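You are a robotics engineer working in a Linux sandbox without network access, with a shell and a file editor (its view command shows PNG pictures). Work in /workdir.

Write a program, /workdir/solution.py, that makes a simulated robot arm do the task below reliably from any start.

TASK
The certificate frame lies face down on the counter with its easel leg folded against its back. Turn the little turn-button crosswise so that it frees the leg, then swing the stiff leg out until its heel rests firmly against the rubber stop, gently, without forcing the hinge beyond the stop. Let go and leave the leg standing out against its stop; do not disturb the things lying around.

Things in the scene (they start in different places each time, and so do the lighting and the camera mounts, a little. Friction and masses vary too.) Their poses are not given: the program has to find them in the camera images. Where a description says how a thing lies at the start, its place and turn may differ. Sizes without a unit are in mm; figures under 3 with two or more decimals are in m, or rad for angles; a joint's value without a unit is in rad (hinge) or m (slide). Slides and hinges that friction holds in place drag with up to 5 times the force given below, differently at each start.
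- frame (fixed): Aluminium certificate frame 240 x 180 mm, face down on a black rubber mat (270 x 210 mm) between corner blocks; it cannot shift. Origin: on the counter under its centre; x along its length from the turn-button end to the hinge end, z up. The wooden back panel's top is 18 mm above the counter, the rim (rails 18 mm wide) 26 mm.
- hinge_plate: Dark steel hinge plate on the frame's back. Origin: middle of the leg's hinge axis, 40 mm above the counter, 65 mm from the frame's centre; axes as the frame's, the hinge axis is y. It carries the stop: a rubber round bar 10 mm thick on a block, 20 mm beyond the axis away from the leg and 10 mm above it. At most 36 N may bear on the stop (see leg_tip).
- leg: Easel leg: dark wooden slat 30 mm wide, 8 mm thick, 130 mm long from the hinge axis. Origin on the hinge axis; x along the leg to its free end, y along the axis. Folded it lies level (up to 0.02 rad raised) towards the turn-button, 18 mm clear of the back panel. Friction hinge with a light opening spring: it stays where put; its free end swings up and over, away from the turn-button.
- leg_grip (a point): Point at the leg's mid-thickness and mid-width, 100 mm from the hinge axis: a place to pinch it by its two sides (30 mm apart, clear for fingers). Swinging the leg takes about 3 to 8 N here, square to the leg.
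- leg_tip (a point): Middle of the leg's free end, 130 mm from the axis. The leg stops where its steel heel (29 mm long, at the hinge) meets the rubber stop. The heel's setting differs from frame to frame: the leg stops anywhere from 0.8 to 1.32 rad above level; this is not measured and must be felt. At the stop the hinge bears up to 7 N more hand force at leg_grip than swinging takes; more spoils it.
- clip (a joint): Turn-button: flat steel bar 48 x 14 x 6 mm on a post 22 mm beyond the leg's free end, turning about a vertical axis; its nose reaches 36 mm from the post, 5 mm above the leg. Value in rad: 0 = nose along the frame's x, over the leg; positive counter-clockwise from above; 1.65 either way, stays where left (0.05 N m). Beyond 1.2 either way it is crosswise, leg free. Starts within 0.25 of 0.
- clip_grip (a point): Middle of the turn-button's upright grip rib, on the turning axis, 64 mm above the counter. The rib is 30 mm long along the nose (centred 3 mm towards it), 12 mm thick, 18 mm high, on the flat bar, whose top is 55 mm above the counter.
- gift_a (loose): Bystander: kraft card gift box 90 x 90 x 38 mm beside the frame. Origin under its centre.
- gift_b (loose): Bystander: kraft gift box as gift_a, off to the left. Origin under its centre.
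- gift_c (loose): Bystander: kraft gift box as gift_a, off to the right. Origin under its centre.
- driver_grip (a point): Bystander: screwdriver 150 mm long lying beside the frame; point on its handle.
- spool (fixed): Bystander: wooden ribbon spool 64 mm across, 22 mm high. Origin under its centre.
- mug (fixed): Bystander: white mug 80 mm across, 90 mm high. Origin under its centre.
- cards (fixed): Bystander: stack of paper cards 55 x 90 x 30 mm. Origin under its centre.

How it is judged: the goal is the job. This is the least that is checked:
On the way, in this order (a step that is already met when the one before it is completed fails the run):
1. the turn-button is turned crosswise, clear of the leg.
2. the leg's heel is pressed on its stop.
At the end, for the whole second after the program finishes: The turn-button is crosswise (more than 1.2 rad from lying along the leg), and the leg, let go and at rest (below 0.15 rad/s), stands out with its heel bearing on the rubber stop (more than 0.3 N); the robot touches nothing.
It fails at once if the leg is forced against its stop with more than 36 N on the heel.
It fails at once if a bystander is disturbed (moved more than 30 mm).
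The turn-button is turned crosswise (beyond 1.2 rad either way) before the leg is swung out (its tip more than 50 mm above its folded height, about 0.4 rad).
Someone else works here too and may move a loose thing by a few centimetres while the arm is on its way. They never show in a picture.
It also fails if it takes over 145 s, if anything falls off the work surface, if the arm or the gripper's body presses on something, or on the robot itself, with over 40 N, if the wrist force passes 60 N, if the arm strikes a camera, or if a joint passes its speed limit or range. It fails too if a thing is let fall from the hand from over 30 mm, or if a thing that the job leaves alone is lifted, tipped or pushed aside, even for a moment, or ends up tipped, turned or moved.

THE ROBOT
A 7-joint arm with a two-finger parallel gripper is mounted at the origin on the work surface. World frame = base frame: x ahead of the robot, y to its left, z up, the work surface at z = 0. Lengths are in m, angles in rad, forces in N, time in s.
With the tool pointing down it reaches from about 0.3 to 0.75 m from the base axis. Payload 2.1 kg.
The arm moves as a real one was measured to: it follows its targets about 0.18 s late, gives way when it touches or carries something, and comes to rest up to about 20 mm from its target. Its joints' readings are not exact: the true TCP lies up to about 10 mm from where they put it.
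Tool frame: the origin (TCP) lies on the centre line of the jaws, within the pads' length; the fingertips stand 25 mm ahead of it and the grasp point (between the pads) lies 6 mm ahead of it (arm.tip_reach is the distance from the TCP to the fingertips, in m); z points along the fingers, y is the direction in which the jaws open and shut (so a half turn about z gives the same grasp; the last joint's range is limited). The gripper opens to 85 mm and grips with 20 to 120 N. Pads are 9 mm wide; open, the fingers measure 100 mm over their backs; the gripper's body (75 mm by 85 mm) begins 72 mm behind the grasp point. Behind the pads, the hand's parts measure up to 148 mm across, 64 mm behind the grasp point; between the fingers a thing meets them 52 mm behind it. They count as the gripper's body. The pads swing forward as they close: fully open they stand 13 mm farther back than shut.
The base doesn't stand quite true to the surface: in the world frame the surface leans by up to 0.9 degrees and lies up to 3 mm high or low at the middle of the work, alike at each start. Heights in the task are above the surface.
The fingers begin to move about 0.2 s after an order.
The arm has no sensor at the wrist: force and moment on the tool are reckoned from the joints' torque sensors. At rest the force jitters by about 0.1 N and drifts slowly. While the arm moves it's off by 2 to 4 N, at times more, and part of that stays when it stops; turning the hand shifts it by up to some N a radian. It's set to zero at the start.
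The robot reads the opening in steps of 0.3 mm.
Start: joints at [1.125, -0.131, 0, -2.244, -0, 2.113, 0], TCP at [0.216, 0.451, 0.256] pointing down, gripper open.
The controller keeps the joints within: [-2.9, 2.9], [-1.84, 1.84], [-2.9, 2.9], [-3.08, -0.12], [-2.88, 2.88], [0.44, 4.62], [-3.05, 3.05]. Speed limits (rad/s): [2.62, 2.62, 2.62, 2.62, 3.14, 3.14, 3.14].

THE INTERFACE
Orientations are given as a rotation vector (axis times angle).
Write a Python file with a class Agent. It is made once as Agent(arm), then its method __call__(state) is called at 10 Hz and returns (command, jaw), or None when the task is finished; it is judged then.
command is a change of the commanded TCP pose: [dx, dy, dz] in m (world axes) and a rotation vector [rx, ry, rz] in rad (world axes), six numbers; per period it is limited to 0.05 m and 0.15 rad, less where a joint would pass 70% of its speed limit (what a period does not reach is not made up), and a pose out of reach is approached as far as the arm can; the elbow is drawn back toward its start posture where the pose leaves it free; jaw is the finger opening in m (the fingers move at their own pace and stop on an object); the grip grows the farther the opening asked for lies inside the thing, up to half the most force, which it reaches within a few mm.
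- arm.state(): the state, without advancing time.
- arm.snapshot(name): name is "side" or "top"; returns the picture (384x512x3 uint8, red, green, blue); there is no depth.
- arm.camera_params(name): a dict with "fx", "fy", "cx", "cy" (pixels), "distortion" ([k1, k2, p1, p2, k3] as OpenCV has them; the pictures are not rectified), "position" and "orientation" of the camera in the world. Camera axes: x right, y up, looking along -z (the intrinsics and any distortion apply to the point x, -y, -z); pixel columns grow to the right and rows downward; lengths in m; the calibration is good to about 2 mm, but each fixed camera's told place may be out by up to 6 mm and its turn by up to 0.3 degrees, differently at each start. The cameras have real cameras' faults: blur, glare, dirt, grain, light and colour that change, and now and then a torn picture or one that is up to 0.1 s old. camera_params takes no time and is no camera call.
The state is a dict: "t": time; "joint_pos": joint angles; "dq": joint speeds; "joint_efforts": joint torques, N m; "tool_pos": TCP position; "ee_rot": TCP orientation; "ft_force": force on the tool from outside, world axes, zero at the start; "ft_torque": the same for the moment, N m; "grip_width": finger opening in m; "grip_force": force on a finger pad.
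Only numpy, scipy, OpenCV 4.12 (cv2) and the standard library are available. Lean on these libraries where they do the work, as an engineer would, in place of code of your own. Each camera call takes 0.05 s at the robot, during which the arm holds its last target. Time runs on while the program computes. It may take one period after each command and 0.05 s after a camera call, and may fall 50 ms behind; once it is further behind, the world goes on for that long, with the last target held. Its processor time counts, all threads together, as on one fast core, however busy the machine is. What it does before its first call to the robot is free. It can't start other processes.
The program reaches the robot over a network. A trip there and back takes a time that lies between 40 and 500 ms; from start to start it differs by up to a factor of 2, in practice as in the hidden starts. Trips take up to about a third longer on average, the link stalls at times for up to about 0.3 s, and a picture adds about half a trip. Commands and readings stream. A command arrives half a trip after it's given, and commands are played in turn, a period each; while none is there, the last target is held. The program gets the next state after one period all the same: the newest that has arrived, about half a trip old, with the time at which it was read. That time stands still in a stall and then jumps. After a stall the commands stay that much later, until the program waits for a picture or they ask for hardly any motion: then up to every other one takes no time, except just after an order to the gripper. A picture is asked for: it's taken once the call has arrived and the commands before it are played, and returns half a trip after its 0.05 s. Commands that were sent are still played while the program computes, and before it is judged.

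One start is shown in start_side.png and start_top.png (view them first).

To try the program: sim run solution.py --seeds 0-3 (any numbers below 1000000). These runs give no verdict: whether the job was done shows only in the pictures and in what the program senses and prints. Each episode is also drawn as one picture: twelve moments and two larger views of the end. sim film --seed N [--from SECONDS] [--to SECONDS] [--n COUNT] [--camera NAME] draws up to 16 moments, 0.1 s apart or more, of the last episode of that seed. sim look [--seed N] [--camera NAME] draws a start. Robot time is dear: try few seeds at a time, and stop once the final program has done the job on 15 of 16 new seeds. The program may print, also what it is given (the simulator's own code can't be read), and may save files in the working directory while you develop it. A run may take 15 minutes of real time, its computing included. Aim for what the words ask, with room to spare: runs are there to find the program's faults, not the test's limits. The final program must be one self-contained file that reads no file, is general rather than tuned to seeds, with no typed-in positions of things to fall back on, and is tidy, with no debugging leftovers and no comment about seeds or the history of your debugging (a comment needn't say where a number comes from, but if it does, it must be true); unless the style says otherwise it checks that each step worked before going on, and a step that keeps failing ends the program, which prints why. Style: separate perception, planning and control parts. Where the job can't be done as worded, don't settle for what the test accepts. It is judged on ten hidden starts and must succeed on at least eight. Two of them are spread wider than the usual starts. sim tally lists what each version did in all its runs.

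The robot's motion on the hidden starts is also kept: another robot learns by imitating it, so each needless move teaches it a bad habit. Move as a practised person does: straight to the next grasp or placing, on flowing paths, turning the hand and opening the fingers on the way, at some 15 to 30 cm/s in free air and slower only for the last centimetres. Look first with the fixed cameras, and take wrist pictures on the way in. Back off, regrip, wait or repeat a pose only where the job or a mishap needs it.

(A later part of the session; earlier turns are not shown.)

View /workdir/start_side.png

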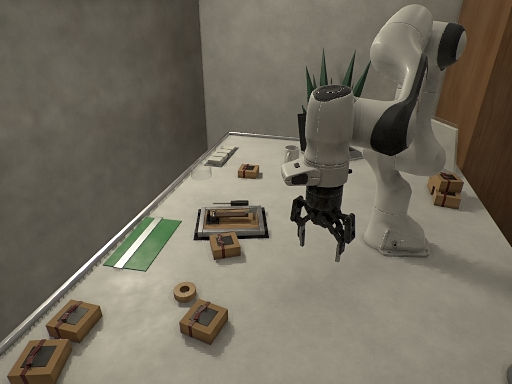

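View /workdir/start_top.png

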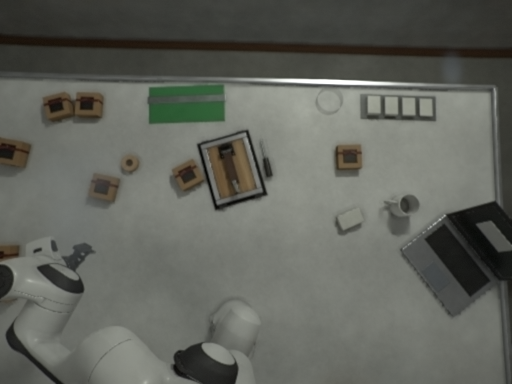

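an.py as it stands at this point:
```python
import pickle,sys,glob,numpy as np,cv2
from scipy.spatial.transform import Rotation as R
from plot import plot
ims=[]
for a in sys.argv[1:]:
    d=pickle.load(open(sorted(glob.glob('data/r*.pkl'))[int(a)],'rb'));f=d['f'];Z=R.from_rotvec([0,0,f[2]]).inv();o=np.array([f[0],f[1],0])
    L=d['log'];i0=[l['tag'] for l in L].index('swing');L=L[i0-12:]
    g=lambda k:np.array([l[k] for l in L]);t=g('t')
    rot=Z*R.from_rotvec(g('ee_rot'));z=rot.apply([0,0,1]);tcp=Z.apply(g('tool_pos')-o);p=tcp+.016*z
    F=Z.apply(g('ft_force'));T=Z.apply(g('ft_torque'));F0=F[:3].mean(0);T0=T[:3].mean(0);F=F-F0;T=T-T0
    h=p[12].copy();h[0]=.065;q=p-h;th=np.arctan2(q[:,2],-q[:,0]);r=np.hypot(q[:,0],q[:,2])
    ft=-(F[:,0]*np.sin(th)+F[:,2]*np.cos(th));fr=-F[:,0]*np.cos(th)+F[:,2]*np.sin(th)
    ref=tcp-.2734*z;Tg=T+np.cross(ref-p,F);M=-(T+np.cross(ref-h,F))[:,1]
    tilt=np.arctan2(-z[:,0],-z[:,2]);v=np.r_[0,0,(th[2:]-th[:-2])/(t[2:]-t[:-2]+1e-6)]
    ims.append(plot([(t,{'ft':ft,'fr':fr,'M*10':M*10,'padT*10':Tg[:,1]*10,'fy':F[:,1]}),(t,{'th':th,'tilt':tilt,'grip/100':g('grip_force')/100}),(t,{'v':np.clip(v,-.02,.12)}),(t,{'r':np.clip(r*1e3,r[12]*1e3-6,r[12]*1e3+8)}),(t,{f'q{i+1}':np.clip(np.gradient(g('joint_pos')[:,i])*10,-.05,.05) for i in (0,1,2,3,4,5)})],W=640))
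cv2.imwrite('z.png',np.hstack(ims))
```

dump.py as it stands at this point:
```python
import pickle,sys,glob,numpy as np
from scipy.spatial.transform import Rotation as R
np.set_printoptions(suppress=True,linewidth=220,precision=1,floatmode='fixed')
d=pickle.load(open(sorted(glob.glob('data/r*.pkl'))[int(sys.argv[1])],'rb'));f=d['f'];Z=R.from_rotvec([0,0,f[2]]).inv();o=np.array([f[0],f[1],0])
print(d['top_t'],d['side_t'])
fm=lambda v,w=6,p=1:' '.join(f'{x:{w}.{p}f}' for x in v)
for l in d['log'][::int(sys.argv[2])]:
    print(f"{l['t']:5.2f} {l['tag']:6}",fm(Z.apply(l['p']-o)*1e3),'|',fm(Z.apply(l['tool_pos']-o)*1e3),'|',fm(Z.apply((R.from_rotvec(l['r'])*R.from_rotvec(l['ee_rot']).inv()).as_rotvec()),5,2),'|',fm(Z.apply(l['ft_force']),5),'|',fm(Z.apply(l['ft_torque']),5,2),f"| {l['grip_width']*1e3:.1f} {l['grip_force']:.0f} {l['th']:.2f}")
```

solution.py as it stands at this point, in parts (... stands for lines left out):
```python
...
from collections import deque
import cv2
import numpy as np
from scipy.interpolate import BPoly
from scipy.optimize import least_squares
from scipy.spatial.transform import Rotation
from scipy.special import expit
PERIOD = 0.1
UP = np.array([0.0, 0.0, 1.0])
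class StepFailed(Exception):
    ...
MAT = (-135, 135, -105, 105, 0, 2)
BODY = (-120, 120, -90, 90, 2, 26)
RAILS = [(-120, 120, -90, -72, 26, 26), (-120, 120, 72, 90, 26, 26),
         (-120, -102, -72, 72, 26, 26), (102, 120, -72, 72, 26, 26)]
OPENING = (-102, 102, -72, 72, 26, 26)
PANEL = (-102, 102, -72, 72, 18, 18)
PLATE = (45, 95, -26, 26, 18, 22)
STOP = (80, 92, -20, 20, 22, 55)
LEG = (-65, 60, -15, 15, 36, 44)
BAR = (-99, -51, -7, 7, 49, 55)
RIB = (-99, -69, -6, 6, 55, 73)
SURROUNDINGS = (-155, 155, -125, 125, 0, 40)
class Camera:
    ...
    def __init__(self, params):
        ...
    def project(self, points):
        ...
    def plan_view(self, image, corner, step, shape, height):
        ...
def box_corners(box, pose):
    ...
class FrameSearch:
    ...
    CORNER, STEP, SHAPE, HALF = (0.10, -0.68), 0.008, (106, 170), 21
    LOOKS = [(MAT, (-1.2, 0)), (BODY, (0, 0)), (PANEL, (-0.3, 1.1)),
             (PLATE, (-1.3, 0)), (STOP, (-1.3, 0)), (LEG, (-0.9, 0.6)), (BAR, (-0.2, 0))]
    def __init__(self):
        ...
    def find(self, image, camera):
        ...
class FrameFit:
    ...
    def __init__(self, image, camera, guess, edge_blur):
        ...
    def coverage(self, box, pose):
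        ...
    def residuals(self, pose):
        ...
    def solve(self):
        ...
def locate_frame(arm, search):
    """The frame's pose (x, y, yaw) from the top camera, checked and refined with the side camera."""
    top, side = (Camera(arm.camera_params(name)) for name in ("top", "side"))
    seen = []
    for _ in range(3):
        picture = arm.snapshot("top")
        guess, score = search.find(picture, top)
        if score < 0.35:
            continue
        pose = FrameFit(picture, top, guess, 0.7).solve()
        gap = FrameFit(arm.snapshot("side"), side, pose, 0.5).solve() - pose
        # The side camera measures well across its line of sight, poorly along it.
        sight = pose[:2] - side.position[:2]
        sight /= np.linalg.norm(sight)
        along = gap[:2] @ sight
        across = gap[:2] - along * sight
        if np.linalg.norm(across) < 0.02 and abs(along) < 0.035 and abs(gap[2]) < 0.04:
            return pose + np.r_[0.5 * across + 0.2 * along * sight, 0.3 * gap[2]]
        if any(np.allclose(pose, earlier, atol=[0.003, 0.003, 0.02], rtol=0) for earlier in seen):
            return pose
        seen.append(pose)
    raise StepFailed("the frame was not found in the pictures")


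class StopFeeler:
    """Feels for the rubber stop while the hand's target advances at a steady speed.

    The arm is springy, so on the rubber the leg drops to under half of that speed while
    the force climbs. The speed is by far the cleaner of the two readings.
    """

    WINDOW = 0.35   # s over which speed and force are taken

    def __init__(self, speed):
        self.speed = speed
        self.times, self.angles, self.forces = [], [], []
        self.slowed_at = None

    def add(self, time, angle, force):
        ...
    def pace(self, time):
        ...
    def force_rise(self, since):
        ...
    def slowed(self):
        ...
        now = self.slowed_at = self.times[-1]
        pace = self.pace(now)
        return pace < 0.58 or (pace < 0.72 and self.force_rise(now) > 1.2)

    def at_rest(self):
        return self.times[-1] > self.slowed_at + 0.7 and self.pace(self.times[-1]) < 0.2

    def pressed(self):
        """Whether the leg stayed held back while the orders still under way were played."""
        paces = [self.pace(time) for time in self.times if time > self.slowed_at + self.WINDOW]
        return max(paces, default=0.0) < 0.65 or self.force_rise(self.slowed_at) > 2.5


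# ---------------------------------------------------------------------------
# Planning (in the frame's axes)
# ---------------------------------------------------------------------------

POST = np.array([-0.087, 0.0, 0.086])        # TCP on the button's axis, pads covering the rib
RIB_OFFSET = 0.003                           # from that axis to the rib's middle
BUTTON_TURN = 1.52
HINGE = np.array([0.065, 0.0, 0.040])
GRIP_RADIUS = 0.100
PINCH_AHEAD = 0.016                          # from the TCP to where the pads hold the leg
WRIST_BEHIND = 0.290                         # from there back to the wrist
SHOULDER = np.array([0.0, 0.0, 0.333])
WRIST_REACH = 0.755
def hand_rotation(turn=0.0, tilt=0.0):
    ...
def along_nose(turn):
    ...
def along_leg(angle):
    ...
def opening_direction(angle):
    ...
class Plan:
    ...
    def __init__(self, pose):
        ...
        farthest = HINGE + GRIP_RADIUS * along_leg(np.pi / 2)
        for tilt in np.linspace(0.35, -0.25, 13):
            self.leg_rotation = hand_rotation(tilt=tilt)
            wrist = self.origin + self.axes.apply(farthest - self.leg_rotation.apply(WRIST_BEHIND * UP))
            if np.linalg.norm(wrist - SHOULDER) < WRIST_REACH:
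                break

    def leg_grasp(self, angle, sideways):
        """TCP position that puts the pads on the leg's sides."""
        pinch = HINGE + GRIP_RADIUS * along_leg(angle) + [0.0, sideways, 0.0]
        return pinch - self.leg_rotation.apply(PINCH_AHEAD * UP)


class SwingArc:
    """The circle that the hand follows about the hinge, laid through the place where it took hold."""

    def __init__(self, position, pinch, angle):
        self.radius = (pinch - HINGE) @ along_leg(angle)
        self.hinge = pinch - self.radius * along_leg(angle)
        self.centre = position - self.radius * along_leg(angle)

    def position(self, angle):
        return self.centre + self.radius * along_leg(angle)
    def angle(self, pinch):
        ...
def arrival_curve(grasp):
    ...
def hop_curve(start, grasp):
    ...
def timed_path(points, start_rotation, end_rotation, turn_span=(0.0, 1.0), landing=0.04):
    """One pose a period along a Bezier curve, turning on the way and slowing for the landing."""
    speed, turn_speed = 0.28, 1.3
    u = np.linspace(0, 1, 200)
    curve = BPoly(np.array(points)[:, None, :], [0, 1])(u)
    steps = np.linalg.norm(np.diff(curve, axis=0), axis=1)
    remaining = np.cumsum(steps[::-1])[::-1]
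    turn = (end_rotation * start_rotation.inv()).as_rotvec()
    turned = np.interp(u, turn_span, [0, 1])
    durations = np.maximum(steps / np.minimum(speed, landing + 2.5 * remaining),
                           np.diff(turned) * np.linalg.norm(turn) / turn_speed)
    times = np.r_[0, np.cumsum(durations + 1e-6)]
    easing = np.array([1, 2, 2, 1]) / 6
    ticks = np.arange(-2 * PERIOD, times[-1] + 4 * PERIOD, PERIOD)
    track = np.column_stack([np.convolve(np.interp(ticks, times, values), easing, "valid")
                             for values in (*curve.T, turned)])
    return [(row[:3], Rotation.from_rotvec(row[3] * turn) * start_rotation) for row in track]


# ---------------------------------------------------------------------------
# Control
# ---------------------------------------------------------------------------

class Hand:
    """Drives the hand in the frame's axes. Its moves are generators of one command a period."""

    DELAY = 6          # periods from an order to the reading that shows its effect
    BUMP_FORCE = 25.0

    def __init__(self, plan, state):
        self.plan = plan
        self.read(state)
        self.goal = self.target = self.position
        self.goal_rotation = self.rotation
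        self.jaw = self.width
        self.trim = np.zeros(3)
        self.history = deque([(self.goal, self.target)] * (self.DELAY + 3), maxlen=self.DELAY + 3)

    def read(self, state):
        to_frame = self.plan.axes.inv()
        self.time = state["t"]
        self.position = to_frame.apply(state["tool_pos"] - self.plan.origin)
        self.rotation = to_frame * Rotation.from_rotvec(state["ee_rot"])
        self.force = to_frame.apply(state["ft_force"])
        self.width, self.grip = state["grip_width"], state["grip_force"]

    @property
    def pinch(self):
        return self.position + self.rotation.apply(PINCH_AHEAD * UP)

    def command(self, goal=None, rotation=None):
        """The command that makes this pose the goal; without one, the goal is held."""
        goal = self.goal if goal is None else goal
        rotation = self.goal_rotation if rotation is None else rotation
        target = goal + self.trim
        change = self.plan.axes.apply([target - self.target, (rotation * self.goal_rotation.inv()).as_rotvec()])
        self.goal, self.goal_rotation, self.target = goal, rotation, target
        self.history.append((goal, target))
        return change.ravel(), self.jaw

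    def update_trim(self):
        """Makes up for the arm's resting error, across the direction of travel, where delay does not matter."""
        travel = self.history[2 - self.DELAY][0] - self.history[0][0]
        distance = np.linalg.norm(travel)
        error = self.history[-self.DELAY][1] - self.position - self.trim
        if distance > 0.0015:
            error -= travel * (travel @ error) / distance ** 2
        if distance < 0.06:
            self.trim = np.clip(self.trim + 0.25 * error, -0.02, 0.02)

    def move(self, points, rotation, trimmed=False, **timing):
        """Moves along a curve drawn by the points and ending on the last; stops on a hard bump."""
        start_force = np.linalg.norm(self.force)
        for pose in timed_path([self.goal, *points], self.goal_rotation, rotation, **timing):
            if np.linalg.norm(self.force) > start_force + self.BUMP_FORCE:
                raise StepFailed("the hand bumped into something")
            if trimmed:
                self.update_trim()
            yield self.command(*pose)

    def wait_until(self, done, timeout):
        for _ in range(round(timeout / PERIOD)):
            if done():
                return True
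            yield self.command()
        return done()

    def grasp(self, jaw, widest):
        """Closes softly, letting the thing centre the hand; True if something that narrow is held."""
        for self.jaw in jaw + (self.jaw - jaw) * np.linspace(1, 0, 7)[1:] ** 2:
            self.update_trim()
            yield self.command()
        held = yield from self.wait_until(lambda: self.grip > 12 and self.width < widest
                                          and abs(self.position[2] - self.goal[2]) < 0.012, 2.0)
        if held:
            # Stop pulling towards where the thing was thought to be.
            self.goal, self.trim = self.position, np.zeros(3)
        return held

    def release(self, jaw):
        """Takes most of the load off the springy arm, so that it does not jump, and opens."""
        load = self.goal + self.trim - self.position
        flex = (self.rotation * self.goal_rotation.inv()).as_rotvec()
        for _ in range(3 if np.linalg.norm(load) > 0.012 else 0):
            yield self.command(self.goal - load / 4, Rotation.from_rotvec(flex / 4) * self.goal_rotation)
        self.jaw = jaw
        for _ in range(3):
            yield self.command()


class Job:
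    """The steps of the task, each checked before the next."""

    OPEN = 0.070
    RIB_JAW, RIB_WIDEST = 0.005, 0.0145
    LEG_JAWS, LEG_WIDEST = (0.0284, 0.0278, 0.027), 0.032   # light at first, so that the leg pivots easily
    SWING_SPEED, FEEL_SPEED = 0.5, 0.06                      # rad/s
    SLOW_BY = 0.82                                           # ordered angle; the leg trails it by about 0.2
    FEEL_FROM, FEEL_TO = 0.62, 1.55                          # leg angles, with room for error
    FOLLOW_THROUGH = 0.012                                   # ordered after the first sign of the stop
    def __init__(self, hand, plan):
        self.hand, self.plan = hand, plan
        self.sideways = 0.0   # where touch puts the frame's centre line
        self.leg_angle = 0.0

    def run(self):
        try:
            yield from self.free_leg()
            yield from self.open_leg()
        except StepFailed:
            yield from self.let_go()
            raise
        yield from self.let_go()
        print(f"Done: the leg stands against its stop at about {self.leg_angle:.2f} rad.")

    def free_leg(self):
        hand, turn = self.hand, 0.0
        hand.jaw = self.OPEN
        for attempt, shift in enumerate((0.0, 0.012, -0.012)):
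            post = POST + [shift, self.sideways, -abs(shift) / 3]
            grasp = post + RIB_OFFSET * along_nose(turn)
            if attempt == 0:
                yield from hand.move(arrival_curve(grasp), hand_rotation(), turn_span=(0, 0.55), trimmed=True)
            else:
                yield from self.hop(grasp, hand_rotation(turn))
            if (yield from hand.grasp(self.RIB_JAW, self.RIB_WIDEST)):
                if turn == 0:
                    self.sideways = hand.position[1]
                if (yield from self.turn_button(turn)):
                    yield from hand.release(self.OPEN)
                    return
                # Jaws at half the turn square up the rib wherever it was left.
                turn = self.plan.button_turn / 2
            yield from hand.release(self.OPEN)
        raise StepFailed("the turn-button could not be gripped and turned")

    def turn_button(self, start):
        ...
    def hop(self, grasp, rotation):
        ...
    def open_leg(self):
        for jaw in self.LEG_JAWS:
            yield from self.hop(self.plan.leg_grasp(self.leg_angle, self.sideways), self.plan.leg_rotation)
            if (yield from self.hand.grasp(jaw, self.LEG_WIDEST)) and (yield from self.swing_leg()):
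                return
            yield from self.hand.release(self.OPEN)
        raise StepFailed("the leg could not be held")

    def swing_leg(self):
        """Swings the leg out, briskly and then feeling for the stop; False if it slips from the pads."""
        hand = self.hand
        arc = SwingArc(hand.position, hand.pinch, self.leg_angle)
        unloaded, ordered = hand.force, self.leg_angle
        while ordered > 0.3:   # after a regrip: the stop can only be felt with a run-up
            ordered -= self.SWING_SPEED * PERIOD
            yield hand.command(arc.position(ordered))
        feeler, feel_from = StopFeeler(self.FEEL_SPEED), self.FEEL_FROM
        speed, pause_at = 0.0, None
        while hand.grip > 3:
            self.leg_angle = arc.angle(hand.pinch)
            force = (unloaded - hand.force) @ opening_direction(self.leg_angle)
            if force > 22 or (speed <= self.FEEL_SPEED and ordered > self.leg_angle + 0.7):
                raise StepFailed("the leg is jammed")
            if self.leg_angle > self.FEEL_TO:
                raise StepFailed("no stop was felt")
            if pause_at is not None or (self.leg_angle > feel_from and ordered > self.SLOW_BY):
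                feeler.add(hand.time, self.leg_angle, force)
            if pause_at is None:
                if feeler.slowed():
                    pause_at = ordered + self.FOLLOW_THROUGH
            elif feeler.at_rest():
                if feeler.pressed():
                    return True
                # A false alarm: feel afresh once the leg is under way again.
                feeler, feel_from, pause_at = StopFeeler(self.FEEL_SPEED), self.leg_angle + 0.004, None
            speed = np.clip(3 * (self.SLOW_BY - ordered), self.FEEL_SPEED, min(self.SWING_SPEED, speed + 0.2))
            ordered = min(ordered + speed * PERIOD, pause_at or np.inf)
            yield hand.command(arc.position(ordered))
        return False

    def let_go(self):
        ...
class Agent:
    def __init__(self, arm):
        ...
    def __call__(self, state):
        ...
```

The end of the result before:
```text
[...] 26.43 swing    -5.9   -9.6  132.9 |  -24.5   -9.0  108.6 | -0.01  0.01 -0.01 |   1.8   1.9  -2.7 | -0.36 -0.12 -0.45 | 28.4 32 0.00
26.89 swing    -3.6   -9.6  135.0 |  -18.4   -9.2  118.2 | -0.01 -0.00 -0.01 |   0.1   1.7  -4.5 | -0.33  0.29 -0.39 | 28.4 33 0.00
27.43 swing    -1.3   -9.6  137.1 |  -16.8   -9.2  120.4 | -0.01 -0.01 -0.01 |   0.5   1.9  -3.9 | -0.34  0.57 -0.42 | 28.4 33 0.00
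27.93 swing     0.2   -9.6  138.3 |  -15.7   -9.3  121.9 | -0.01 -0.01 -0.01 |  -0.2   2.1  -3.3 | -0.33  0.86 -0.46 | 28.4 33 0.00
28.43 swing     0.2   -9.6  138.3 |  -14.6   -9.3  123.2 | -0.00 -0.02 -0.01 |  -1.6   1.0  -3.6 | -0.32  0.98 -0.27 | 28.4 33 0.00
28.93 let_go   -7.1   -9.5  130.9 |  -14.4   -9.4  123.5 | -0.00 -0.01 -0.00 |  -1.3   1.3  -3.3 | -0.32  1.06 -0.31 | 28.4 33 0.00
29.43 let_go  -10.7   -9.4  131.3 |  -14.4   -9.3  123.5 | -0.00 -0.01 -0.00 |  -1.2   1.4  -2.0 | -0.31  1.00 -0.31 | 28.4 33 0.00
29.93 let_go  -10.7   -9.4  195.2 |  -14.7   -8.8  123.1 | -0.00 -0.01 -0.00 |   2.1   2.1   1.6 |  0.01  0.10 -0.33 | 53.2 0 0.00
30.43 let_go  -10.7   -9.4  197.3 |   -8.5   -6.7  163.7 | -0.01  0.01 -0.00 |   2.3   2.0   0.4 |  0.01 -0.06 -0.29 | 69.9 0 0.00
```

```bash
cd /workdir; python3 - <<'E'
s=open('solution.py').read()
def rep(a,b):
    global s
    assert s.count(a)==1,a
    s=s.replace(a,b)
rep("while ordered > 0.3:   #","while ordered > 0:   #")
rep("(0.0284, 0.0278, 0.027)","(0.0284, 0.0281, 0.0278)")
rep("        return max(paces, default=0.0) < 0.65 or self.force_rise(self.slowed_at) > 2.5",
"""        pace, rise = max(paces, default=0.0), self.force_rise(self.slowed_at)
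        return self.angles[-1] > self.EARLIEST and (pace < 0.55 or (pace < 0.68 and rise > 1.0) or rise > 2.8)""")
rep("    WINDOW = 0.35   # s over which speed and force are taken\n","    WINDOW = 0.35     # s over which speed and force are taken\n    EARLIEST = 0.74   # the lowest stop, less the error in the leg's angle\n")
rep('''    def leg_grasp(self, angle, sideways):
        """TCP position that puts the pads on the leg's sides."""
        pinch = HINGE + GRIP_RADIUS * along_leg(angle) + [0.0, sideways, 0.0]
        return pinch - self.leg_rotation.apply(PINCH_AHEAD * UP)
''','''    def leg_grasp(self, hinge, angle):
        """TCP position that puts the pads on the leg's sides."""
        return hinge + GRIP_RADIUS * along_leg(angle) - self.leg_rotation.apply(PINCH_AHEAD * UP)
''')
rep("def __init__(self, position, pinch, angle):\n        self.radius = (pinch - HINGE)","def __init__(self, hinge, position, pinch, angle):\n        self.radius = (pinch - hinge)")
rep("self.sideways = 0.0   # where touch puts the frame's centre line","self.offset = np.zeros(3)   # from where the cameras put the frame to where the hand feels it")
rep("post = POST + [shift, self.sideways, -abs(shift) / 3]","post = POST + self.offset + [shift, 0.0, -abs(shift) / 3]")
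rep('''                if turn == 0:
                    self.sideways = hand.position[1]
                if (yield from self.turn_button(turn)):
''','''                # The jaws centre on the post: across the frame before the turn, along it after.
                if turn == 0:
                    self.offset[1] = hand.position[1] - POST[1]
                if (yield from self.turn_button(turn)):
                    self.offset[0] = hand.position[0] - POST[0]
''')
rep("self.plan.leg_grasp(self.leg_angle, self.sideways)","self.plan.leg_grasp(HINGE + self.offset, self.leg_angle)")
rep("SwingArc(hand.position,","SwingArc(HINGE + self.offset, hand.position,")
open('solution.py','w').write(s)
E
cat > f3.py <<'E'
_pi=Plan.__init__
def _pi2(s,p):
    _pi(s,p); s.leg_rotation=hand_rotation(tilt=-.1)
Plan.__init__=_pi2
E
cat solution.py dev_tail.py f3.py > dev3.py; cat solution.py dev_tail.py f2.py > dev4.py; sim run dev3.py --seeds 21; sim run dev4.py --seeds 13; python3 an.py -2 -1
```

View /workdir/z.png

```text
seed 21: ran (27.48 s, 0.4 s of it while the program computed)
  peaks (forces smoothed over 0.04 s; joint_speed as a share of its limit): {'wrist_N': 12.25, 'joint_speed': 0.44}
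  printed:
      trig t=23.0 th=1.171 pace=0.51 | coast 0.016 in 0.93s maxpace 0.45 rise 1.2 minfree 0.88 -> True
    Done: the leg stands against its stop at about 1.19 rad.
    data/r1799218321187.pkl [ 0.54853991  0.13372302 -0.61966812]
seed 21 drawn, picture: /workdir/pics/film_16_21.png
1 run
seed 13: ran (41.42 s, 0.49 s of it while the program computed)
  peaks (forces smoothed over 0.04 s; joint_speed as a share of its limit): {'wrist_N': 13.18, 'joint_speed': 0.4}
  printed:
    turn 0.0 True 0.0108
    turn 0.76 True 0.0108
      trig t=36.5 th=1.024 pace=0.51 | coast 0.017 in 0.98s maxpace 0.43 rise 2.0 minfree 0.80 -> True
    Done: the leg stands against its stop at about 1.04 rad.
    data/r1799218379377.pkl [ 0.65276353  0.08463175 -0.08359274]
seed 13 drawn, picture: /workdir/pics/film_17_13.png
1 run
```

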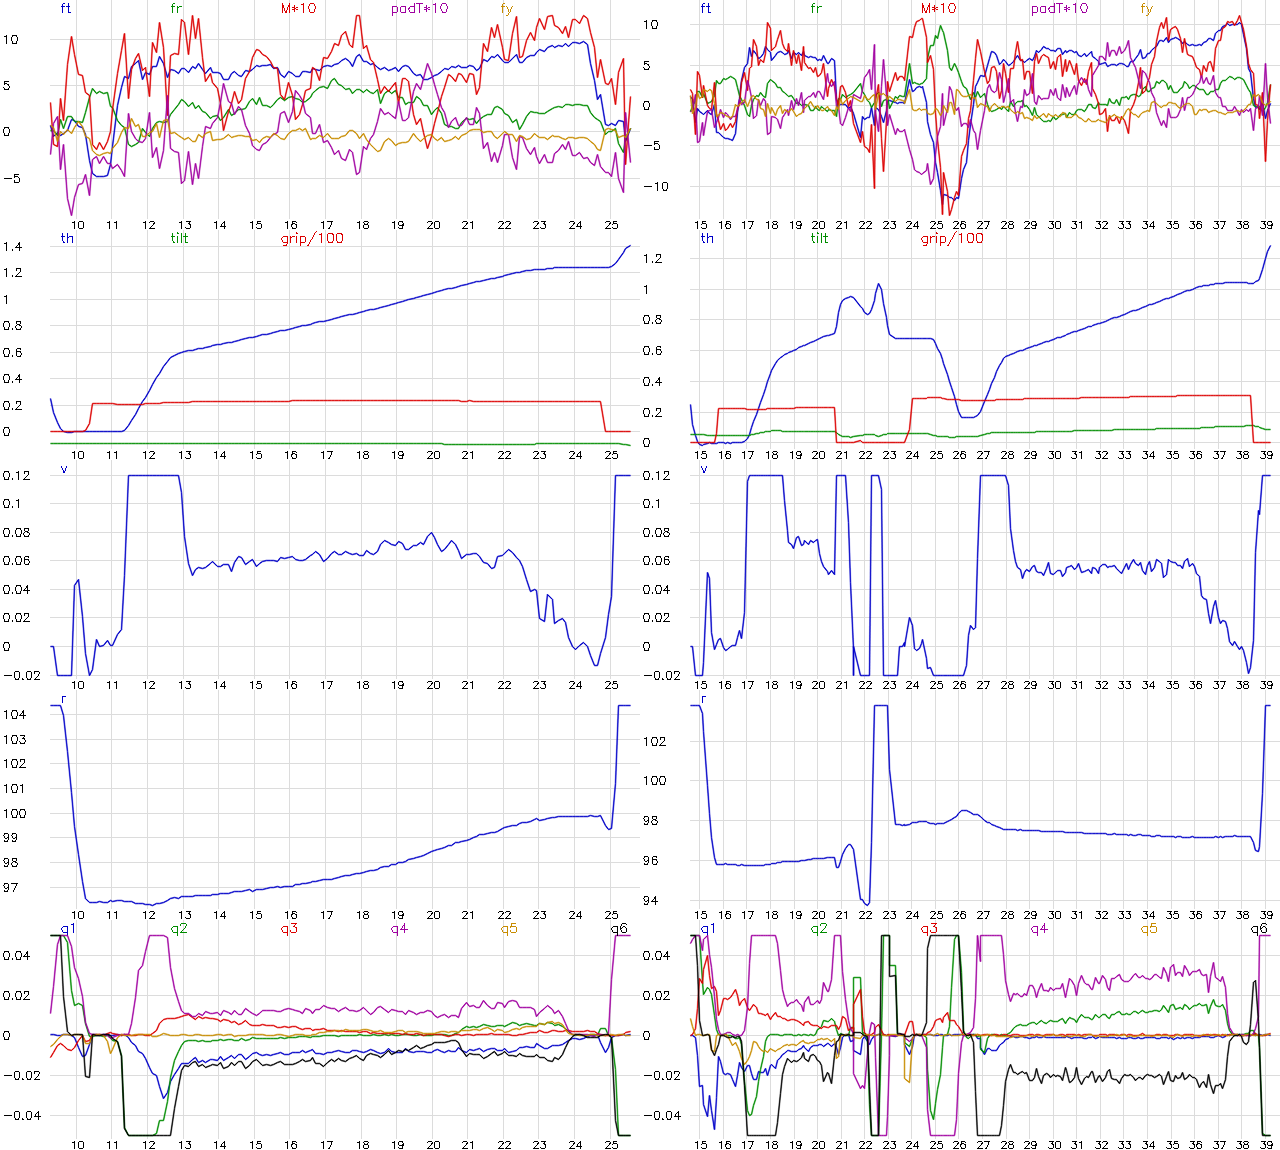

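```bash
cd /workdir; python3 - <<'E'
s=open('solution.py').read()
def rep(a,b):
    global s
    assert s.count(a)==1,a
    s=s.replace(a,b)
rep('''    def pressed(self):
        """Whether the leg stayed held back while the orders still under way were played."""
        paces = [self.pace(time) for time in self.times if time > self.slowed_at + self.WINDOW]
        pace, rise = max(paces, default=0.0), self.force_rise(self.slowed_at)
''','''    def evidence(self):
        """The best pace and the force gained since the leg slowed, as the remaining orders were played."""
        paces = [self.pace(time) for time in self.times if time > self.slowed_at + self.WINDOW]
        return max(paces), self.force_rise(self.slowed_at)

    def pressed(self):
        """Whether the leg stayed held back, with its heel on the rubber."""
        pace, rise = self.evidence()
''')
rep('''                if feeler.pressed():
''','''                if feeler.pressed():
                    pace, rise = feeler.evidence()
                    print(f"Stop felt at {self.leg_angle:.2f} rad: {pace:.0%} of the speed, {rise:+.1f} N.")
''')
rep('''print(f"Done: the leg stands against its stop at about {self.leg_angle:.2f} rad.")''','''print("Done: the leg is let go and the hand is clear.")''')
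open('solution.py','w').write(s)
E
cat > tp2.py <<'E'
from solution import *
import pickle,glob
S=FrameSearch()
for fn in sorted(glob.glob('data/r*.pkl'))[1:]:
    d=pickle.load(open(fn,'rb'));t,s=Camera(d['top_p']),Camera(d['side_p'])
    g,sc=S.find(d['top'][0],t);p=FrameFit(d['top'][0],t,g,.7).solve();q=FrameFit(d['side'][0],s,p,.5).solve()
    Z=Rotation.from_rotvec(-d['f'][2]*UP);L=[l for l in d['log'] if l['tag'].startswith('turn')]
    e=[Z.apply(l['tool_pos']-np.r_[d['f'][:2],0])*1e3 for l in(L[0],L[-1])]
    print(len(d['top']),round(sc,2),p.round(3),((q-p)*1e3).round(1),'felt offset',round(e[1][0]+87,1),round(e[0][1],1),'width',round(L[0]['grip_width']*1e3,1),round(L[-1]['grip_width']*1e3,1))
E
python3 tp2.py; sed -n '175,600p' solution.py; awk 'length>120' solution.py
```

```text
1 0.73 [ 0.56   0.073 -0.03 ] [ 3.5 -8.9  0.7] felt offset 3.4 -8.3 width 9.7 9.7
1 0.65 [ 0.611 -0.193  0.328] [ 2.3 -4.7 10.2] felt offset 1.1 -4.2 width 9.7 9.7
1 0.66 [ 0.492 -0.044 -0.985] [-0.7  1.7  0.6] felt offset 5.7 -2.3 width 10.8 10.3
1 0.6 [0.516 0.209 0.656] [-4.2 -0.2  3.1] felt offset 0.3 -5.4 width 9.4 9.4
1 0.53 [0.537 0.142 0.629] [  2.9 -10.6 -12.5] felt offset -2.5 -3.6 width 9.2 9.2
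1 0.67 [ 0.492  0.197 -0.25 ] [  4.1 -10.5 -12.6] felt offset 2.3 -6.8 width 9.2 9.2
1 0.62 [ 0.556  0.137 -0.617] [-14.3  -7.   -8.5] felt offset 5.6 -5.6 width 9.7 9.4
1 0.7 [ 0.658  0.088 -0.08 ] [ -8.2 -11.5 -11.1] felt offset 0.3 -7.4 width 13.5 10.8
1 0.7 [0.536 0.014 0.524] [-8.  10.2 -6.4] felt offset -3.6 -7.6 width 11.3 9.4
1 0.73 [0.513 0.074 0.375] [-3.9  1.1 -1.2] felt offset 1.3 -5.2 width 10.5 9.4
1 0.62 [ 0.556  0.137 -0.617] [-14.3  -7.   -8.5] felt offset 23.3 -5.3 width 8.9 8.9
1 0.7 [ 0.658  0.088 -0.08 ] [ -8.2 -11.5 -10.9] felt offset 2.3 -7.2 width 10.8 10.5
1 0.62 [ 0.556  0.137 -0.617] [-14.2  -7.   -8.6] felt offset 5.6 -5.6 width 9.7 9.4
1 0.7 [ 0.658  0.088 -0.08 ] [ -8.2 -11.5 -10.9] felt offset 2.6 -7.1 width 10.8 10.8
            return pose + np.r_[0.5 * across + 0.2 * along * sight, 0.3 * gap[2]]
        if any(np.allclose(pose, earlier, atol=[0.003, 0.003, 0.02], rtol=0) for earlier in seen):
            return pose
        seen.append(pose)
    raise StepFailed("the frame was not found in the pictures")


class StopFeeler:
    """Feels for the rubber stop while the hand's target advances at a steady speed.

    The arm is springy, so on the rubber the leg drops to under half of that speed while
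    the force climbs. The speed is by far the cleaner of the two readings.
    """

    WINDOW = 0.35     # s over which speed and force are taken
    EARLIEST = 0.74   # the lowest stop, less the error in the leg's angle

    def __init__(self, speed):
        self.speed = speed
        self.times, self.angles, self.forces = [], [], []
        self.slowed_at = None

    def add(self, time, angle, force):
        if not self.times or time > self.times[-1]:
            self.times.append(time)
            self.angles.append(angle)
            self.forces.append(force)

    def pace(self, time):
        """The leg's speed just before that time, as a share of the ordered speed."""
        before, after = np.interp([time - self.WINDOW, time], self.times, self.angles)
        return (after - before) / self.WINDOW / self.speed

    def force_rise(self, since):
        """How far the force now lies above what swinging took before that time."""
        times, forces = np.array(self.times), np.array(self.forces)
        end = max(since - self.WINDOW, times[0])
        swinging = forces[(times >= end - 1.0) & (times <= end)].mean()
        return forces[times > times[-1] - self.WINDOW].mean() - swinging

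    def slowed(self):
        """The first sign of the stop; a stall of the link looks the same."""
        if not self.times or self.times[-1] - self.times[0] < self.WINDOW:
            return False
        now = self.slowed_at = self.times[-1]
        pace = self.pace(now)
        return pace < 0.58 or (pace < 0.72 and self.force_rise(now) > 1.2)

    def at_rest(self):
        return self.times[-1] > self.slowed_at + 0.7 and self.pace(self.times[-1]) < 0.2

    def evidence(self):
        """The best pace and the force gained since the leg slowed, as the remaining orders were played."""
        paces = [self.pace(time) for time in self.times if time > self.slowed_at + self.WINDOW]
        return max(paces), self.force_rise(self.slowed_at)

    def pressed(self):
        """Whether the leg stayed held back, with its heel on the rubber."""
        pace, rise = self.evidence()
        return self.angles[-1] > self.EARLIEST and (pace < 0.55 or (pace < 0.68 and rise > 1.0) or rise > 2.8)


# ---------------------------------------------------------------------------
# Planning (in the frame's axes)
# ---------------------------------------------------------------------------

POST = np.array([-0.087, 0.0, 0.086])        # TCP on the button's axis, pads covering the rib
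RIB_OFFSET = 0.003                           # from that axis to the rib's middle
BUTTON_TURN = 1.52
HINGE = np.array([0.065, 0.0, 0.040])
GRIP_RADIUS = 0.100
PINCH_AHEAD = 0.016                          # from the TCP to where the pads hold the leg
WRIST_BEHIND = 0.290                         # from there back to the wrist
SHOULDER = np.array([0.0, 0.0, 0.333])
WRIST_REACH = 0.755


def hand_rotation(turn=0.0, tilt=0.0):
    """Fingers down and jaws across the frame, turned about z and with the wrist tilted towards +x."""
    return Rotation.from_euler("ZYX", [turn, tilt, np.pi])


def along_nose(turn):
    return np.array([np.cos(turn), np.sin(turn), 0.0])


def along_leg(angle):
    return np.array([-np.cos(angle), 0.0, np.sin(angle)])


def opening_direction(angle):
    return np.array([np.sin(angle), 0.0, np.cos(angle)])


class Plan:
    """The choices that depend on where the frame lies."""

    def __init__(self, pose):
        self.origin = np.array([pose[0], pose[1], 0.0])
        self.axes = Rotation.from_rotvec(pose[2] * UP)
        # Turn the button the way that brings the last joint towards the middle of its range.
        self.button_turn = np.copysign(BUTTON_TURN, np.arctan2(pose[1], pose[0]) - pose[2])
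        # The leg pivots between the pads, most easily when square to them:
        # lean the hand the way it opens, as far as the arm's reach allows.
        farthest = HINGE + GRIP_RADIUS * along_leg(np.pi / 2)
        for tilt in np.linspace(0.35, -0.25, 13):
            self.leg_rotation = hand_rotation(tilt=tilt)
            wrist = self.origin + self.axes.apply(farthest - self.leg_rotation.apply(WRIST_BEHIND * UP))
            if np.linalg.norm(wrist - SHOULDER) < WRIST_REACH:
                break

    def leg_grasp(self, hinge, angle):
        """TCP position that puts the pads on the leg's sides."""
        return hinge + GRIP_RADIUS * along_leg(angle) - self.leg_rotation.apply(PINCH_AHEAD * UP)


class SwingArc:
    """The circle that the hand follows about the hinge, laid through the place where it took hold."""

    def __init__(self, hinge, position, pinch, angle):
        self.radius = (pinch - hinge) @ along_leg(angle)
        self.hinge = pinch - self.radius * along_leg(angle)
        self.centre = position - self.radius * along_leg(angle)

    def position(self, angle):
        return self.centre + self.radius * along_leg(angle)

    def angle(self, pinch):
        x, _, z = pinch - self.hinge
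        return np.arctan2(z, -x)


def arrival_curve(grasp):
    """Control points of a sweep that ends straight down on the grasp."""
    return [grasp + height * UP for height in (0.17, 0.14, 0.08, 0.0)]


def hop_curve(start, grasp):
    """Control points of an arch: straight up out of one grasp and straight down into the next."""
    return [start + 0.06 * UP, grasp + 0.10 * UP, grasp + 0.08 * UP, grasp]


def timed_path(points, start_rotation, end_rotation, turn_span=(0.0, 1.0), landing=0.04):
    """One pose a period along a Bezier curve, turning on the way and slowing for the landing."""
    speed, turn_speed = 0.28, 1.3
    u = np.linspace(0, 1, 200)
    curve = BPoly(np.array(points)[:, None, :], [0, 1])(u)
    steps = np.linalg.norm(np.diff(curve, axis=0), axis=1)
    remaining = np.cumsum(steps[::-1])[::-1]
    turn = (end_rotation * start_rotation.inv()).as_rotvec()
    turned = np.interp(u, turn_span, [0, 1])
    durations = np.maximum(steps / np.minimum(speed, landing + 2.5 * remaining),
                           np.diff(turned) * np.linalg.norm(turn) / turn_speed)
    times = np.r_[0, np.cumsum(durations + 1e-6)]
    easing = np.array([1, 2, 2, 1]) / 6
    ticks = np.arange(-2 * PERIOD, times[-1] + 4 * PERIOD, PERIOD)
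    track = np.column_stack([np.convolve(np.interp(ticks, times, values), easing, "valid")
                             for values in (*curve.T, turned)])
    return [(row[:3], Rotation.from_rotvec(row[3] * turn) * start_rotation) for row in track]


# ---------------------------------------------------------------------------
# Control
# ---------------------------------------------------------------------------

class Hand:
    """Drives the hand in the frame's axes. Its moves are generators of one command a period."""

    DELAY = 6          # periods from an order to the reading that shows its effect
    BUMP_FORCE = 25.0

    def __init__(self, plan, state):
        self.plan = plan
        self.read(state)
        self.goal = self.target = self.position
        self.goal_rotation = self.rotation
        self.jaw = self.width
        self.trim = np.zeros(3)
        self.history = deque([(self.goal, self.target)] * (self.DELAY + 3), maxlen=self.DELAY + 3)

    def read(self, state):
        to_frame = self.plan.axes.inv()
        self.time = state["t"]
        self.position = to_frame.apply(state["tool_pos"] - self.plan.origin)
        self.rotation = to_frame * Rotation.from_rotvec(state["ee_rot"])
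        self.force = to_frame.apply(state["ft_force"])
        self.width, self.grip = state["grip_width"], state["grip_force"]

    @property
    def pinch(self):
        return self.position + self.rotation.apply(PINCH_AHEAD * UP)

    def command(self, goal=None, rotation=None):
        """The command that makes this pose the goal; without one, the goal is held."""
        goal = self.goal if goal is None else goal
        rotation = self.goal_rotation if rotation is None else rotation
        target = goal + self.trim
        change = self.plan.axes.apply([target - self.target, (rotation * self.goal_rotation.inv()).as_rotvec()])
        self.goal, self.goal_rotation, self.target = goal, rotation, target
        self.history.append((goal, target))
        return change.ravel(), self.jaw

    def update_trim(self):
        """Makes up for the arm's resting error, across the direction of travel, where delay does not matter."""
        travel = self.history[2 - self.DELAY][0] - self.history[0][0]
        distance = np.linalg.norm(travel)
        error = self.history[-self.DELAY][1] - self.position - self.trim
        if distance > 0.0015:
            error -= travel * (travel @ error) / distance ** 2
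        if distance < 0.06:
            self.trim = np.clip(self.trim + 0.25 * error, -0.02, 0.02)

    def move(self, points, rotation, trimmed=False, **timing):
        """Moves along a curve drawn by the points and ending on the last; stops on a hard bump."""
        start_force = np.linalg.norm(self.force)
        for pose in timed_path([self.goal, *points], self.goal_rotation, rotation, **timing):
            if np.linalg.norm(self.force) > start_force + self.BUMP_FORCE:
                raise StepFailed("the hand bumped into something")
            if trimmed:
                self.update_trim()
            yield self.command(*pose)

    def wait_until(self, done, timeout):
        for _ in range(round(timeout / PERIOD)):
            if done():
                return True
            yield self.command()
        return done()

    def grasp(self, jaw, widest):
        """Closes softly, letting the thing centre the hand; True if something that narrow is held."""
        for self.jaw in jaw + (self.jaw - jaw) * np.linspace(1, 0, 7)[1:] ** 2:
            self.update_trim()
            yield self.command()
        held = yield from self.wait_until(lambda: self.grip > 12 and self.width < widest
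                                          and abs(self.position[2] - self.goal[2]) < 0.012, 2.0)
        if held:
            # Stop pulling towards where the thing was thought to be.
            self.goal, self.trim = self.position, np.zeros(3)
        return held

    def release(self, jaw):
        """Takes most of the load off the springy arm, so that it does not jump, and opens."""
        load = self.goal + self.trim - self.position
        flex = (self.rotation * self.goal_rotation.inv()).as_rotvec()
        for _ in range(3 if np.linalg.norm(load) > 0.012 else 0):
            yield self.command(self.goal - load / 4, Rotation.from_rotvec(flex / 4) * self.goal_rotation)
        self.jaw = jaw
        for _ in range(3):
            yield self.command()


class Job:
    """The steps of the task, each checked before the next."""

    OPEN = 0.070
    RIB_JAW, RIB_WIDEST = 0.005, 0.0145
    LEG_JAWS, LEG_WIDEST = (0.0284, 0.0281, 0.0278), 0.032   # light at first, so that the leg pivots easily
    SWING_SPEED, FEEL_SPEED = 0.5, 0.06                      # rad/s
    SLOW_BY = 0.82                                           # ordered angle; the leg trails it by about 0.2
    FEEL_FROM, FEEL_TO = 0.62, 1.55                          # leg angles, with room for error
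    FOLLOW_THROUGH = 0.012                                   # ordered after the first sign of the stop

    def __init__(self, hand, plan):
        self.hand, self.plan = hand, plan
        self.offset = np.zeros(3)   # from where the cameras put the frame to where the hand feels it
        self.leg_angle = 0.0

    def run(self):
        try:
            yield from self.free_leg()
            yield from self.open_leg()
        except StepFailed:
            yield from self.let_go()
            raise
        yield from self.let_go()
        print("Done: the leg is let go and the hand is clear.")

    def free_leg(self):
        hand, turn = self.hand, 0.0
        hand.jaw = self.OPEN
        for attempt, shift in enumerate((0.0, 0.012, -0.012)):
            post = POST + self.offset + [shift, 0.0, -abs(shift) / 3]
            grasp = post + RIB_OFFSET * along_nose(turn)
            if attempt == 0:
                yield from hand.move(arrival_curve(grasp), hand_rotation(), turn_span=(0, 0.55), trimmed=True)
            else:
                yield from self.hop(grasp, hand_rotation(turn))
            if (yield from hand.grasp(self.RIB_JAW, self.RIB_WIDEST)):
                # The jaws centre on the post: across the frame before the turn, along it after.
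                if turn == 0:
                    self.offset[1] = hand.position[1] - POST[1]
                if (yield from self.turn_button(turn)):
                    self.offset[0] = hand.position[0] - POST[0]
                    yield from hand.release(self.OPEN)
                    return
                # Jaws at half the turn square up the rib wherever it was left.
                turn = self.plan.button_turn / 2
            yield from hand.release(self.OPEN)
        raise StepFailed("the turn-button could not be gripped and turned")

    def turn_button(self, start):
        """True if the hand got round with the rib still flat between the pads."""
        hand, turn = self.hand, self.plan.button_turn
        width = hand.width
        yield from hand.move([hand.goal + RIB_OFFSET * (along_nose(turn) - along_nose(start))], hand_rotation(turn))
        turned = yield from hand.wait_until(lambda: abs(hand.rotation.as_euler("ZYX")[0]) > 1.35, 2.0)
        return turned and hand.grip > 12 and hand.width < width + 0.0015

    def hop(self, grasp, rotation):
        """Over to the next grasp, turning the hand at the top of the arch."""
        yield from self.hand.move(hop_curve(self.hand.goal, grasp), rotation, turn_span=(0.1, 0.6), trimmed=True)

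    def open_leg(self):
        for jaw in self.LEG_JAWS:
            yield from self.hop(self.plan.leg_grasp(HINGE + self.offset, self.leg_angle), self.plan.leg_rotation)
            if (yield from self.hand.grasp(jaw, self.LEG_WIDEST)) and (yield from self.swing_leg()):
                return
            yield from self.hand.release(self.OPEN)
        raise StepFailed("the leg could not be held")

    def swing_leg(self):
        """Swings the leg out, briskly and then feeling for the stop; False if it slips from the pads."""
        hand = self.hand
        arc = SwingArc(HINGE + self.offset, hand.position, hand.pinch, self.leg_angle)
        unloaded, ordered = hand.force, self.leg_angle
        while ordered > 0:   # after a regrip: the stop can only be felt with a run-up
            ordered -= self.SWING_SPEED * PERIOD
            yield hand.command(arc.position(ordered))
        feeler, feel_from = StopFeeler(self.FEEL_SPEED), self.FEEL_FROM
        speed, pause_at = 0.0, None
        while hand.grip > 3:
            self.leg_angle = arc.angle(hand.pinch)
            force = (unloaded - hand.force) @ opening_direction(self.leg_angle)
            if force > 22 or (speed <= self.FEEL_SPEED and ordered > self.leg_angle + 0.7):
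                raise StepFailed("the leg is jammed")
            if self.leg_angle > self.FEEL_TO:
                raise StepFailed("no stop was felt")
            if pause_at is not None or (self.leg_angle > feel_from and ordered > self.SLOW_BY):
                feeler.add(hand.time, self.leg_angle, force)
            if pause_at is None:
                if feeler.slowed():
                    pause_at = ordered + self.FOLLOW_THROUGH
            elif feeler.at_rest():
                if feeler.pressed():
                    pace, rise = feeler.evidence()
                    print(f"Stop felt at {self.leg_angle:.2f} rad: {pace:.0%} of the speed, {rise:+.1f} N.")
                    return True
                # A false alarm: feel afresh once the leg is under way again.
                feeler, feel_from, pause_at = StopFeeler(self.FEEL_SPEED), self.leg_angle + 0.004, None
            speed = np.clip(3 * (self.SLOW_BY - ordered), self.FEEL_SPEED, min(self.SWING_SPEED, speed + 0.2))
            ordered = min(ordered + speed * PERIOD, pause_at or np.inf)
            yield hand.command(arc.position(ordered))
        return False

    def let_go(self):
        hand = self.hand
        yield from hand.release(self.OPEN)
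        yield from hand.move([hand.goal + 0.07 * UP], hand.goal_rotation, landing=0.1)
        if not (yield from hand.wait_until(lambda: hand.width > self.OPEN - 0.005
                                           and hand.position[2] > hand.goal[2] - 0.025, 2.0)):
            raise StepFailed("the hand did not come clear")


class Agent:
    def __init__(self, arm):
        self.arm = arm
        self.search = FrameSearch()
        self.hand = self.steps = None

    def __call__(self, state):
        try:
            if self.steps is None:
                plan = Plan(locate_frame(self.arm, self.search))
                self.hand = Hand(plan, state)
                self.steps = Job(self.hand, plan).run()
            self.hand.read(state)
            return next(self.steps, None)
        except StepFailed as failure:
            print(f"Stopped: {failure}.")
            return None
```

```bash
cd /workdir; python3 - <<'E'
s=open('solution.py').read()
def rep(a,b):
    global s
    assert s.count(a)==1,a
    s=s.replace(a,b)
rep("np.linalg.norm(across) < 0.02 and","np.linalg.norm(across) < 0.026 and")
rep("        self.plan = plan\n        self.read(state)\n","        self.plan = plan\n        self.width = state[\"grip_width\"]\n        self.read(state)\n")
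rep('''        self.width, self.grip = state''','''        self.closing = state["grip_width"] < self.width - 0.001
        self.width, self.grip = state''')
rep("lambda: self.grip > 12 and self.width < widest\n","lambda: self.grip > 12 and self.width < widest and not self.closing\n")
open('solution.py','w').write(s)
E
sim run solution.py --seeds 1000-1007
```

```text
seed 1000: ran (29.15 s, 0.63 s of it while the program computed)
  peaks (forces smoothed over 0.04 s; joint_speed as a share of its limit): {'wrist_N': 15.69, 'joint_speed': 0.42}
  printed:
    Stop felt at 1.22 rad: 43% of the speed, +0.5 N.
    Done: the leg is let go and the hand is clear.
seed 1001: ran (28.47 s, 0.57 s of it while the program computed)
  peaks (forces smoothed over 0.04 s; joint_speed as a share of its limit): {'wrist_N': 9.04, 'joint_speed': 0.41}
  printed:
    Stop felt at 1.06 rad: 44% of the speed, +1.8 N.
    Done: the leg is let go and the hand is clear.
seed 1002: ran (30.52 s, 0.59 s of it while the program computed)
  peaks (forces smoothed over 0.04 s; joint_speed as a share of its limit): {'wrist_N': 9.9, 'joint_speed': 0.41}
  printed:
    Stop felt at 1.25 rad: 49% of the speed, -0.3 N.
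    Done: the leg is let go and the hand is clear.
seed 1003: ran (30.13 s, 0.64 s of it while the program computed)
  peaks (forces smoothed over 0.04 s; joint_speed as a share of its limit): {'wrist_N': 13.99, 'joint_speed': 0.41}
  printed:
    Stop felt at 1.19 rad: 37% of the speed, +0.9 N.
    Done: the leg is let go and the hand is clear.
seed 1004: ran (31.79 s, 0.61 s of it while the program computed)
  peaks (forces smoothed over 0.04 s; joint_speed as a share of its limit): {'wrist_N': 12.75, 'joint_speed': 0.42}
  printed:
    Stop felt at 1.29 rad: 43% of the speed, +1.4 N.
    Done: the leg is let go and the hand is clear.
seed 1005: ran (30.62 s, 0.71 s of it while the program computed)
  peaks (forces smoothed over 0.04 s; joint_speed as a share of its limit): {'wrist_N': 12.21, 'joint_speed': 0.42}
  printed:
    Stop felt at 1.27 rad: 46% of the speed, +1.1 N.
    Done: the leg is let go and the hand is clear.
seed 1006: ran (30.44 s, 0.62 s of it while the program computed)
  peaks (forces smoothed over 0.04 s; joint_speed as a share of its limit): {'wrist_N': 13.05, 'joint_speed': 0.41}
  printed:
    Stop felt at 1.17 rad: 41% of the speed, +2.3 N.
    Done: the leg is let go and the hand is clear.
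seed 1007: ran (28.21 s, 0.41 s of it while the program computed)
  peaks (forces smoothed over 0.04 s; joint_speed as a share of its limit): {'wrist_N': 11.55, 'joint_speed': 0.42}
  printed:
    Stop felt at 1.12 rad: 41% of the speed, +0.5 N.
    Done: the leg is let go and the hand is clear.
seed 1000 drawn, picture: /workdir/pics/film_25_1000.png
seed 1001 drawn, picture: /workdir/pics/film_25_1001.png
seed 1002 drawn, picture: /workdir/pics/film_25_1002.png
seed 1003 drawn, picture: /workdir/pics/film_25_1003.png
seed 1004 drawn, picture: /workdir/pics/film_25_1004.png
seed 1005 drawn, picture: /workdir/pics/film_25_1005.png
seed 1006 drawn, picture: /workdir/pics/film_25_1006.png
seed 1007 drawn, picture: /workdir/pics/film_25_1007.png
8 run
```

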